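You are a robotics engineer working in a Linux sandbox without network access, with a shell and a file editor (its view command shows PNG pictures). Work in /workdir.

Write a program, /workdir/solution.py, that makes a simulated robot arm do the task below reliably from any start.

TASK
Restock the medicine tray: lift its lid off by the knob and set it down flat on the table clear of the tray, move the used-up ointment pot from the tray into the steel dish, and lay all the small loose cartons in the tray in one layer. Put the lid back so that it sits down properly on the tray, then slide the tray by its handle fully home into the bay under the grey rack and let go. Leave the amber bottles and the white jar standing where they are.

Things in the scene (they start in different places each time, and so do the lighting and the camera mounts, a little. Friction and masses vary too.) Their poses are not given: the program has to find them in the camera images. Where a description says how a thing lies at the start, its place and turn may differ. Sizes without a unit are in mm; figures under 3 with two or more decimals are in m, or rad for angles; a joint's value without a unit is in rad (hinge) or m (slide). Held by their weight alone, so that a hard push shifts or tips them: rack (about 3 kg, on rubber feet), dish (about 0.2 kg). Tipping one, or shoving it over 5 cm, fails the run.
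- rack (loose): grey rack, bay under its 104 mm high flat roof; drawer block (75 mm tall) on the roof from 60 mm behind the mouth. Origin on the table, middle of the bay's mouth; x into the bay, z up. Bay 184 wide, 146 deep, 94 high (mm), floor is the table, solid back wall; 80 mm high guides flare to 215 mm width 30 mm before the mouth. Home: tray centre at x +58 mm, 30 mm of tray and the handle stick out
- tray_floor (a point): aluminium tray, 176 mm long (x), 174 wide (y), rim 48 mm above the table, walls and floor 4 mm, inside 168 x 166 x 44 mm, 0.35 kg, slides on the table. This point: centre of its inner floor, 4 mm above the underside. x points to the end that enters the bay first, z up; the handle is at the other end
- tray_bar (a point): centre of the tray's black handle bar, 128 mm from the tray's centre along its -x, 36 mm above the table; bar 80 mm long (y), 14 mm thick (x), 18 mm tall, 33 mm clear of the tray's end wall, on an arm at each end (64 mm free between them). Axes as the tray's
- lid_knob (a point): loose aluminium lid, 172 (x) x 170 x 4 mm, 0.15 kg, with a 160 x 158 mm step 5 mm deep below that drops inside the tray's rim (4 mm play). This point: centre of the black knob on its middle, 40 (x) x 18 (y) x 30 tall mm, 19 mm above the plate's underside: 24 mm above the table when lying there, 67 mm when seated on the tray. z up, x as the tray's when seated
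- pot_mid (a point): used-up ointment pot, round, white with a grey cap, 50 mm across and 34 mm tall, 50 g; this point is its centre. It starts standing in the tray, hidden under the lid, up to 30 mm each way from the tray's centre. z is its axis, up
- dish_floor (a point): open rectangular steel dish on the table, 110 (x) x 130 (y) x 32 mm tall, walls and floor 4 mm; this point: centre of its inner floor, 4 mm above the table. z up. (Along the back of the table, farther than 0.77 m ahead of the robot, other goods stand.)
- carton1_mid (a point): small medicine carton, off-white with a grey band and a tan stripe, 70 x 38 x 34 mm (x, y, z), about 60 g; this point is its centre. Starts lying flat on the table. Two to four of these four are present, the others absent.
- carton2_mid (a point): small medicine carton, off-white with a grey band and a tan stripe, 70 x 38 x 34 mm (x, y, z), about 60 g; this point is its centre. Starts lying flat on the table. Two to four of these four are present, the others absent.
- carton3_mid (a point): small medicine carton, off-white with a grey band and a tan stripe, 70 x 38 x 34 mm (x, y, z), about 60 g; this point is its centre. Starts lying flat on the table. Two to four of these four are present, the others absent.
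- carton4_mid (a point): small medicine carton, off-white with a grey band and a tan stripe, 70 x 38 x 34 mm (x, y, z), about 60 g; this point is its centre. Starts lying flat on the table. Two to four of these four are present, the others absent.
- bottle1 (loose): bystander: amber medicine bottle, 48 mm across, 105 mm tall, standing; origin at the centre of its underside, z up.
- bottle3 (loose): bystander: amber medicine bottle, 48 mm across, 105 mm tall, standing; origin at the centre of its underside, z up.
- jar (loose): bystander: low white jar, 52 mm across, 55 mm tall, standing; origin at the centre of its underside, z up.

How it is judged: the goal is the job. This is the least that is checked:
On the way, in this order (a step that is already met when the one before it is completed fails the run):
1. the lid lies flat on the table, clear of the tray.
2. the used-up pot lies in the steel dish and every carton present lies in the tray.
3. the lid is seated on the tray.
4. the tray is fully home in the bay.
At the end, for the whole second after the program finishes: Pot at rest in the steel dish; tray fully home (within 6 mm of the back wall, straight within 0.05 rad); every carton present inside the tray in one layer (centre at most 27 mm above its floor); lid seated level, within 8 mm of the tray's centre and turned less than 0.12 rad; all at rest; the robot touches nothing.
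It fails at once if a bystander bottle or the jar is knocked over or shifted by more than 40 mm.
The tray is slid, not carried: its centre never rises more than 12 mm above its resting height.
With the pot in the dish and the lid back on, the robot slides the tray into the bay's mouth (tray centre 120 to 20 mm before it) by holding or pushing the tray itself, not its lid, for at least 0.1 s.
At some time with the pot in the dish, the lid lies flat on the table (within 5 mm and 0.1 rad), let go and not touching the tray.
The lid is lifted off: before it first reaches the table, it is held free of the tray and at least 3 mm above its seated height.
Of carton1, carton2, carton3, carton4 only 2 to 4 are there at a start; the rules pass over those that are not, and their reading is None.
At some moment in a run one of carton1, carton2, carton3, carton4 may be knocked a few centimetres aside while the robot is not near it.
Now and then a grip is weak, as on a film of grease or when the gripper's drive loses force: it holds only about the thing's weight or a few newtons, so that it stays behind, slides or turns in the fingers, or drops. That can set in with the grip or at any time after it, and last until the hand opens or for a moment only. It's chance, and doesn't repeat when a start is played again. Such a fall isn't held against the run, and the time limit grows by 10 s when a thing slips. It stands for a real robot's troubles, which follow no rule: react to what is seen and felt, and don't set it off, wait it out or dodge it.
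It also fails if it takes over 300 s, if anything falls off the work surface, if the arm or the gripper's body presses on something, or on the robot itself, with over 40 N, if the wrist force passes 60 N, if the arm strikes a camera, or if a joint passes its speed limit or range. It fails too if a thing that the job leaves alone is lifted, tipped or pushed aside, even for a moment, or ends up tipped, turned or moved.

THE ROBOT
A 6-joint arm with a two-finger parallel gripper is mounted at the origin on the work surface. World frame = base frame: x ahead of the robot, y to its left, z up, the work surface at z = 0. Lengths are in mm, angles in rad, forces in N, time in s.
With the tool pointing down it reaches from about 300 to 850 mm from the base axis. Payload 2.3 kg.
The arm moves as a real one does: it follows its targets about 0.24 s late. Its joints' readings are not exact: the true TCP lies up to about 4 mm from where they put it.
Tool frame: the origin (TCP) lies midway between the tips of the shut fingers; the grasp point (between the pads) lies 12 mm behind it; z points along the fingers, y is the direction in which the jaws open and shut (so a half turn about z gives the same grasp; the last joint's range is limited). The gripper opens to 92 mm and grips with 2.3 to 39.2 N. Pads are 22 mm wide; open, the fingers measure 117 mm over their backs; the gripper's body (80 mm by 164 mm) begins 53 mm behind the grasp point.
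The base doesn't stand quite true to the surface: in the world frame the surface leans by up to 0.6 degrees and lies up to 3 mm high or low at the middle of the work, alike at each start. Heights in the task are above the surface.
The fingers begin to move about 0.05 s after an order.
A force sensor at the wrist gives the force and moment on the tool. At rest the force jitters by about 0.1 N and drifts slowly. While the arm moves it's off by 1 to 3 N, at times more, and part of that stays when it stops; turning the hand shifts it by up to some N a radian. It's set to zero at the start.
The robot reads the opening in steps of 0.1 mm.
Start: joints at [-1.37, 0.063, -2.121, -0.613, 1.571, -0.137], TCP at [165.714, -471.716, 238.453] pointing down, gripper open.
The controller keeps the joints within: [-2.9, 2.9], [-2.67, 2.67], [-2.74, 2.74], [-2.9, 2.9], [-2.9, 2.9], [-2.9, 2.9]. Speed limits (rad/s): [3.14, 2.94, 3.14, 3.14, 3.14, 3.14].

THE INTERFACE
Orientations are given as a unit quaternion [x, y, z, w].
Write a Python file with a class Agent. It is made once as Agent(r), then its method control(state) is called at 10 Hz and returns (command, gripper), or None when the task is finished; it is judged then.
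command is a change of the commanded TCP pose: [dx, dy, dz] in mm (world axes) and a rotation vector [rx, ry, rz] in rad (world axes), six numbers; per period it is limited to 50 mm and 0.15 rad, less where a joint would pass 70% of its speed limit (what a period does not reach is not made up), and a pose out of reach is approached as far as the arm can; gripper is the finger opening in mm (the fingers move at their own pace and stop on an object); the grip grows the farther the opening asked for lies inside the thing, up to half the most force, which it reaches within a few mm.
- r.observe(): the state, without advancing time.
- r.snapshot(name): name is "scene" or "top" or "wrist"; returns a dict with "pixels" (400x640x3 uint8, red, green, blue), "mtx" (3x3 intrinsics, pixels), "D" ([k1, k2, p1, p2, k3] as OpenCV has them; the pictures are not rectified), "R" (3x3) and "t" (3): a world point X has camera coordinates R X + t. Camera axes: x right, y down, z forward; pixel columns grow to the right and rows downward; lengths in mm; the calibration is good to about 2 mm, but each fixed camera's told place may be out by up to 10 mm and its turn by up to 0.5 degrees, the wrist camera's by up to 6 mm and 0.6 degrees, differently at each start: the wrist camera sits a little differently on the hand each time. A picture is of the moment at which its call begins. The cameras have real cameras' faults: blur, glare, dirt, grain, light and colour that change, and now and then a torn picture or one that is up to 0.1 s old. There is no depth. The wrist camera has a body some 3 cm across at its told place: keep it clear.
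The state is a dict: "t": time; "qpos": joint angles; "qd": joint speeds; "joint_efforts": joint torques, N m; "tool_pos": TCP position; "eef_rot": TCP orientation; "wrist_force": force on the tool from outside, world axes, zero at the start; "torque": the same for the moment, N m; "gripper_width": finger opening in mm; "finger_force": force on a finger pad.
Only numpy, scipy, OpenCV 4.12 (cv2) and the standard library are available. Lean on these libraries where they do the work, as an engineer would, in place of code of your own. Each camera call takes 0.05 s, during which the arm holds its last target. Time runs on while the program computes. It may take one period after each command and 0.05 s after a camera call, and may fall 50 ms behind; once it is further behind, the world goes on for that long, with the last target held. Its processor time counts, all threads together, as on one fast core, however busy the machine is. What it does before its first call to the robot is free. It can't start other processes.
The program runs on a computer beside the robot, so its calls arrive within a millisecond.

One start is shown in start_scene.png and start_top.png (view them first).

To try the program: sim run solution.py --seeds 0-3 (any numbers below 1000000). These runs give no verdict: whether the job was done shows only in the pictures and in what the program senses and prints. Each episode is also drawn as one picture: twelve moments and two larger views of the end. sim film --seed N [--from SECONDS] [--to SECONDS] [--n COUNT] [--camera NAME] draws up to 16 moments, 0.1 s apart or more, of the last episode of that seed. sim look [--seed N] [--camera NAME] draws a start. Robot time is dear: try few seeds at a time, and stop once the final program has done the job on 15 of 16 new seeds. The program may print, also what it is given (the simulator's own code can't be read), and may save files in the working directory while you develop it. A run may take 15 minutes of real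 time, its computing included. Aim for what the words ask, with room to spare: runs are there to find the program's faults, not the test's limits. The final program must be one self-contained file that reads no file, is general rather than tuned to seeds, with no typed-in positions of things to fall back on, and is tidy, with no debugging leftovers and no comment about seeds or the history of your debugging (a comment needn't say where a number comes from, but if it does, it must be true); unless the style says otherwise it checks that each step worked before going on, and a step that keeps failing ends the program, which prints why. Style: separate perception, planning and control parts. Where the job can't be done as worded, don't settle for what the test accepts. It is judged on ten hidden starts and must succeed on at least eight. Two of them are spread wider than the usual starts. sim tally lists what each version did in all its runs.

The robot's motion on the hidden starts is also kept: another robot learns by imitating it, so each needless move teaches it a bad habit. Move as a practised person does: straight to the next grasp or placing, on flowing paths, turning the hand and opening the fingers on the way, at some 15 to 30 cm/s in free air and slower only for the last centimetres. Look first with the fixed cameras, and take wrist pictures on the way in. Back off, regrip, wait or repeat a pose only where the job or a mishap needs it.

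View /workdir/start_scene.png

View /workdir/start_top.png

```bash
cd /workdir; ls -la; sim --help; sim run --help; sim look --help; sim film --help; nproc; python3 -c "import cv2,scipy,numpy,sys;print(cv2.__version__,scipy.__version__,numpy.__version__,sys.version)"
```

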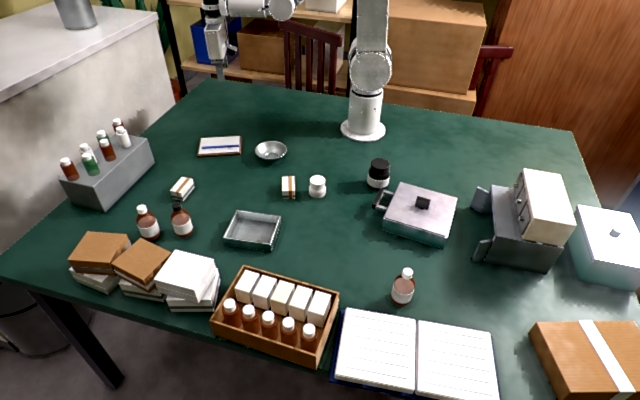

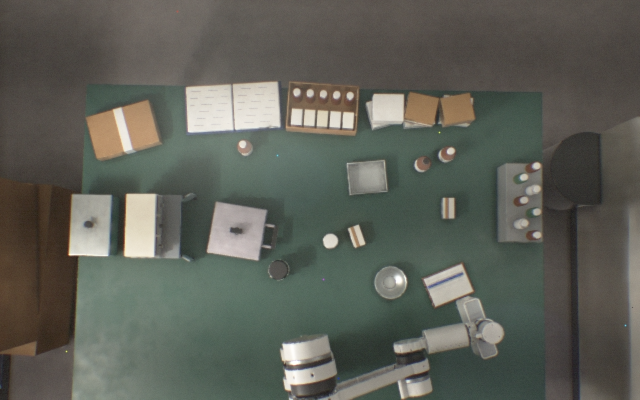

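```text
total 660
drwxr-xr-x  3 agent agent   4096 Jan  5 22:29 .
drwxr-xr-x 23 root  root    4096 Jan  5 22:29 ..
drwxr-xr-x  2 agent agent   4096 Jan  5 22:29 pics
-rw-r--r--  1 agent agent 319765 Jan  1  1970 start_scene.png
-rw-r--r--  1 agent agent 339289 Jan  1  1970 start_top.png
usage: sim [-h] {run,look,film,tally} ...

positional arguments:
  {run,look,film,tally}

options:
  -h, --help            show this help message and exit
usage: sim run [-h] [--seeds SEEDS] [--film] program

positional arguments:
  program

options:
  -h, --help     show this help message and exit
  --seeds SEEDS
  --film
usage: sim look [-h] [--seed SEED] [--camera CAMERA]

options:
  -h, --help       show this help message and exit
  --seed SEED
  --camera CAMERA
usage: sim film [-h] [--seed SEED] [--from START] [--to STOP] [--n N]
                [--camera CAMERA]

options:
  -h, --help       show this help message and exit
  --seed SEED
  --from START
  --to STOP
  --n N
  --camera CAMERA
4
4.12.0 1.16.1 2.3.5 3.13.15 (main, Aug  5 2026, 12:25:43) [GCC 15.3.0]
```

```bash
cd /workdir; for s in 0 1 2 3 4 5; do sim look --seed $s --camera top; done; sim look --seed 0 --camera wrist; sim look --seed 0; ls pics; sim tally
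```

```text
picture: /workdir/pics/look_1.png
picture: /workdir/pics/look_2.png
picture: /workdir/pics/look_3.png
picture: /workdir/pics/look_4.png
picture: /workdir/pics/look_5.png
picture: /workdir/pics/look_6.png
picture: /workdir/pics/look_7.png
picture: /workdir/pics/look_8.png
look_1.png
look_2.png
look_3.png
look_4.png
look_5.png
look_6.png
look_7.png
look_8.png
no runs yet
```

```bash
cd /workdir; python3 -c "
import cv2,numpy as np
I=[cv2.imread(f'pics/look_{i}.png') for i in range(1,9)]
print([i.shape for i in I])
cv2.imwrite('m.png',np.vstack([np.hstack(I[i:i+2]) for i in range(0,8,2)]))"
```

View /workdir/m.png

```text
[(400, 640, 3), (400, 640, 3), (400, 640, 3), (400, 640, 3), (400, 640, 3), (400, 640, 3), (400, 640, 3), (400, 640, 3)]
```

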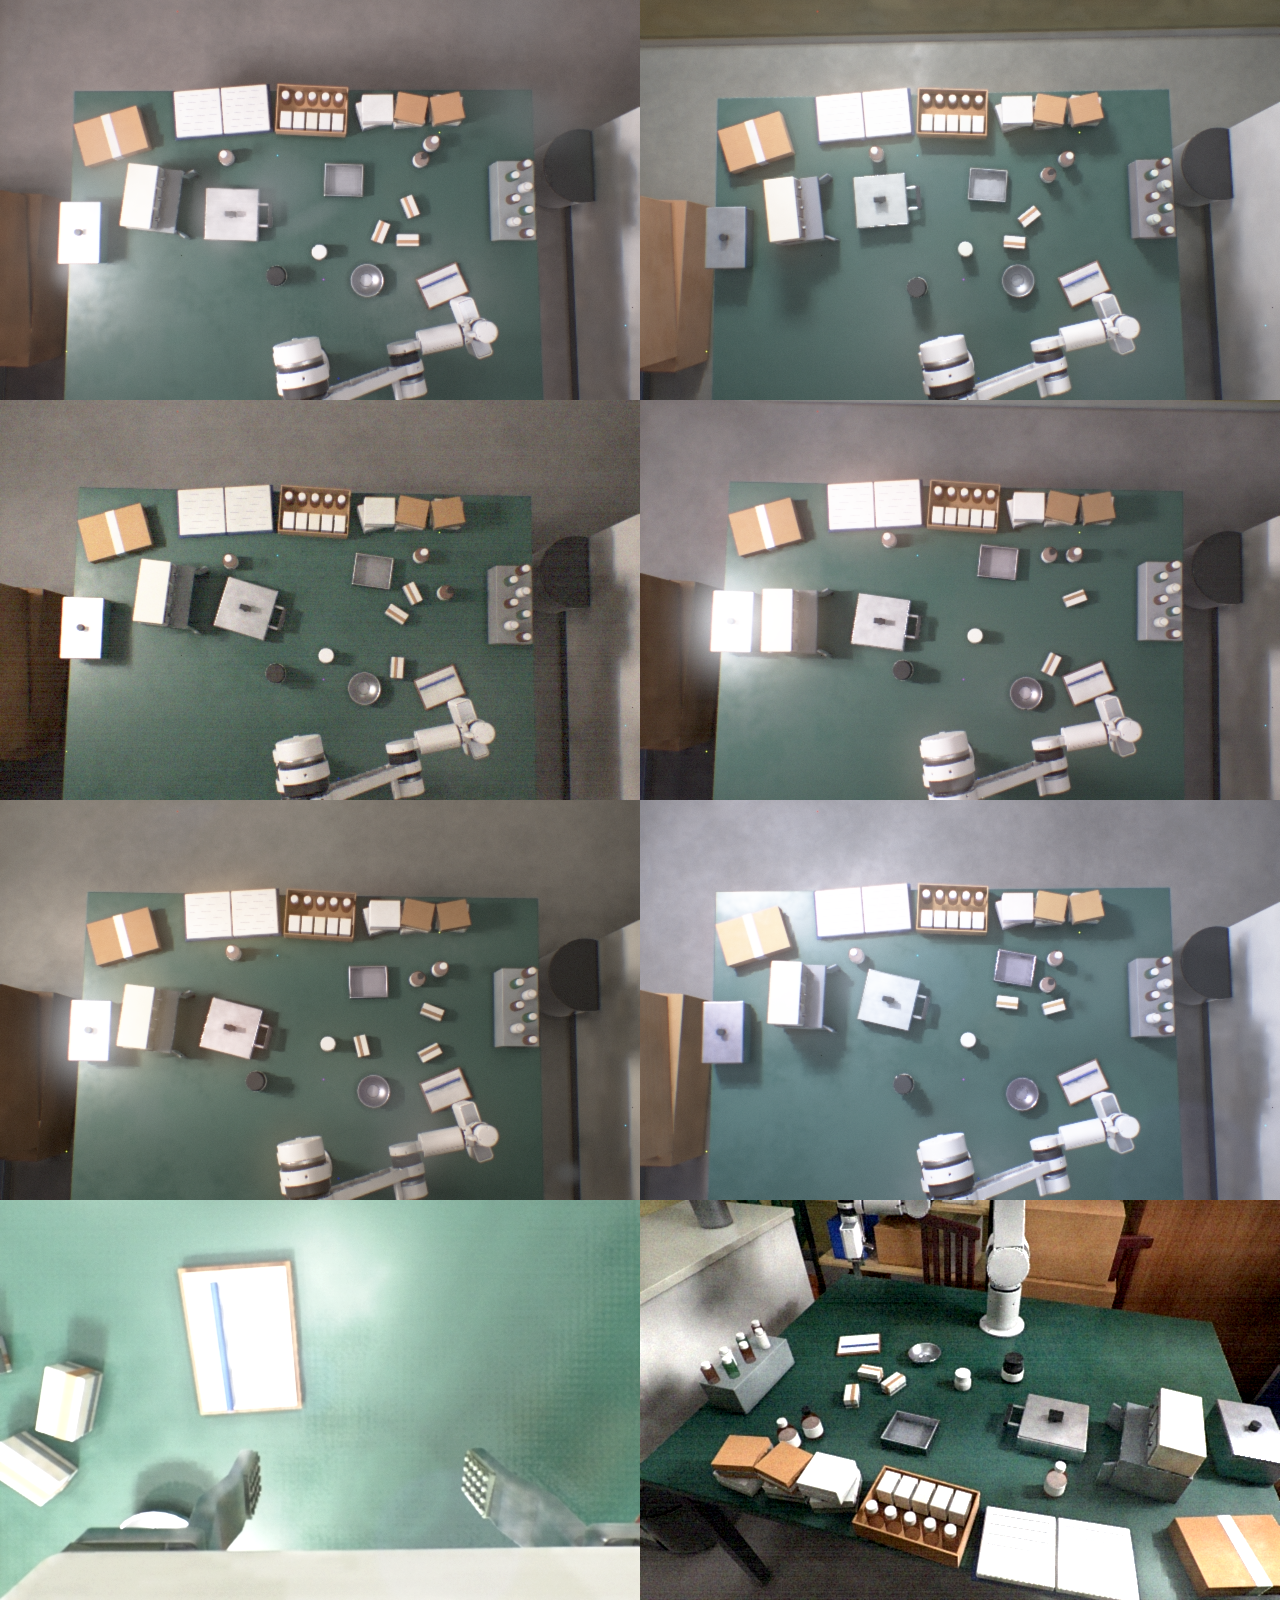

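```bash
cd /workdir; mkdir -p data; cat > probe0.py <<'E'
import numpy as np, pickle, time, os
class Agent:
    def __init__(s,r):
        s.r=r
    def control(s,st):
        d={'st':st}
        for n in ['top','scene','wrist']:
            d[n]=[s.r.snapshot(n) for _ in range(3)]
        k=len([f for f in os.listdir('data') if f.startswith('s_')])
        pickle.dump(d,open(f'data/s_{time.time():.3f}.pkl','wb'))
        np.set_printoptions(precision=4,suppress=True)
        print(os.getcwd(),st)
        for n in ['top','scene','wrist']:
            c=d[n][0];print(n,{k:v for k,v in c.items() if k!='pixels'}, -np.array(c['R']).T@c['t'])
        return None
E
time sim run probe0.py --seeds 0-1; ls data pics
```

```text
seed 0: ran (1.75 s)
  peaks (forces smoothed over 0.04 s; joint_speed as a share of its limit): {'wrist_N': 0.01, 'joint_speed': 0.0}
  printed:
    /workdir {'t': 0.0, 'qpos': array([-1.37  ,  0.0634, -2.1208, -0.6126,  1.5708, -0.137 ]), 'qd': array([ 0.0004, -0.0001, -0.0003, -0.0009, -0.0006, -0.0002]), 'joint_efforts': array([  0.0511, -18.39  ,  15.6922,  -3.6951,  -0.0054,   0.0029]), 'tool_pos': array([ 165.6764, -471.5465,  238.2732]), 'eef_rot': array([ 0.8159, -0.5782, -0.0003, -0.0003]), 'wrist_force': array([0., 0., 0.]), 'torque': array([-0.    , -0.0005,  0.0003]), 'finger_force': 0.0, 'gripper_width': 91.854}
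    top {'mtx': array([[609.3,   0. , 317. ],
           [  0. , 609.3, 209.9],
           [  0. ,   0. ,   1. ]]), 'D': array([0.0073, 0.    , 0.    , 0.    , 0.    ]), 'R': array([[-0.0102, -0.9999,  0.0077],
           [-0.9958,  0.0095, -0.0913],
           [ 0.0912, -0.0086, -0.9958]]), 't': array([ -39.6648,  531.3449, 2047.6333])} [ 341.927   -27.0105 2087.836 ]
    scene {'mtx': array([[390.11,   0.  , 318.37],
           [  0.  , 389.63, 201.48],
           [  0.  ,   0.  ,   1.  ]]), 'D': array([-0.0535,  0.0622,  0.    ,  0.0009, -0.0204]), 'R': array([[-0.2577,  0.9662,  0.0021],
           [ 0.6629,  0.1784, -0.7272],
           [-0.703 , -0.186 , -0.6864]]), 't': array([ 159.5009, -284.1306, 1506.0568])} [1288.1919  176.724   826.8665]
    wrist {'mtx': array([[360.3333,   0.    , 320.3333],
           [  0.    , 360.1667, 199.8333],
           [  0.    ,   0.    ,   1.    ]]), 'D': array([-0.028 ,  0.0185,  0.    ,  0.    ,  0.    ]), 'R': array([[-0.9433, -0.332 ,  0.0007],
           [-0.3205,  0.911 ,  0.2595],
           [-0.0868,  0.2446, -0.9657]]), 't': array([ 16.5064, 449.1439, 524.1634])} [ 205.0287 -531.8977  389.6126]
seed 1: ran (1.75 s)
  peaks (forces smoothed over 0.04 s; joint_speed as a share of its limit): {'wrist_N': 0.01, 'joint_speed': 0.0}
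  printed:
    /workdir {'t': 0.0, 'qpos': array([-1.37  ,  0.0634, -2.1208, -0.6126,  1.5708, -0.137 ]), 'qd': array([-0.0001,  0.0002, -0.0002, -0.0006,  0.0007,  0.0004]), 'joint_efforts': array([  0.0527, -18.3996,  15.6958,  -3.694 ,   0.0027,   0.0068]), 'tool_pos': array([ 165.6792, -471.5431,  238.2676]), 'eef_rot': array([ 0.8159, -0.5782, -0.0003, -0.0003]), 'wrist_force': array([0., 0., 0.]), 'torque': array([0.0059, 0.0039, 0.0022]), 'finger_force': 0.0, 'gripper_width': 91.854}
    top {'mtx': array([[609.3,   0. , 317. ],
           [  0. , 609.3, 209.9],
           [  0. ,   0. ,   1. ]]), 'D': array([0.0073, 0.    , 0.    , 0.    , 0.    ]), 'R': array([[-0.02  , -0.9998,  0.0004],
           [-0.9951,  0.0198, -0.0966],
           [ 0.0966, -0.0024, -0.9953]]), 't': array([  -9.3353,  521.6245, 2064.8429])} [ 319.4424  -14.791  2105.5862]
    scene {'mtx': array([[390.11,   0.  , 318.37],
           [  0.  , 389.63, 201.48],
           [  0.  ,   0.  ,   1.  ]]), 'D': array([-0.0535,  0.0622,  0.    ,  0.0009, -0.0204]), 'R': array([[-0.2241,  0.9746,  0.001 ],
           [ 0.6584,  0.1521, -0.7371],
           [-0.7185, -0.1645, -0.6758]]), 't': array([ 136.7196, -296.4655, 1484.9441])} [1292.7903  156.1548  784.8261]
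    wrist {'mtx': array([[360.3333,   0.    , 320.3333],
           [  0.    , 360.1667, 199.8333],
           [  0.    ,   0.    ,   1.    ]]), 'D': array([-0.028 ,  0.0185,  0.    ,  0.    ,  0.    ]), 'R': array([[-0.9433, -0.332 ,  0.0007],
           [-0.3205,  0.911 ,  0.2595],
           [-0.0868,  0.2446, -0.9657]]), 't': array([ 16.5083, 449.1435, 524.1656])} [ 205.0307 -531.8972  389.6149]
2 run
data:
s_1799188252.449.pkl
s_1799188252.576.pkl

pics:
look_1.png
look_2.png
look_3.png
look_4.png
look_5.png
look_6.png
look_7.png
look_8.png

real	0m6.839s
user	0m0.036s
sys	0m0.013s
```

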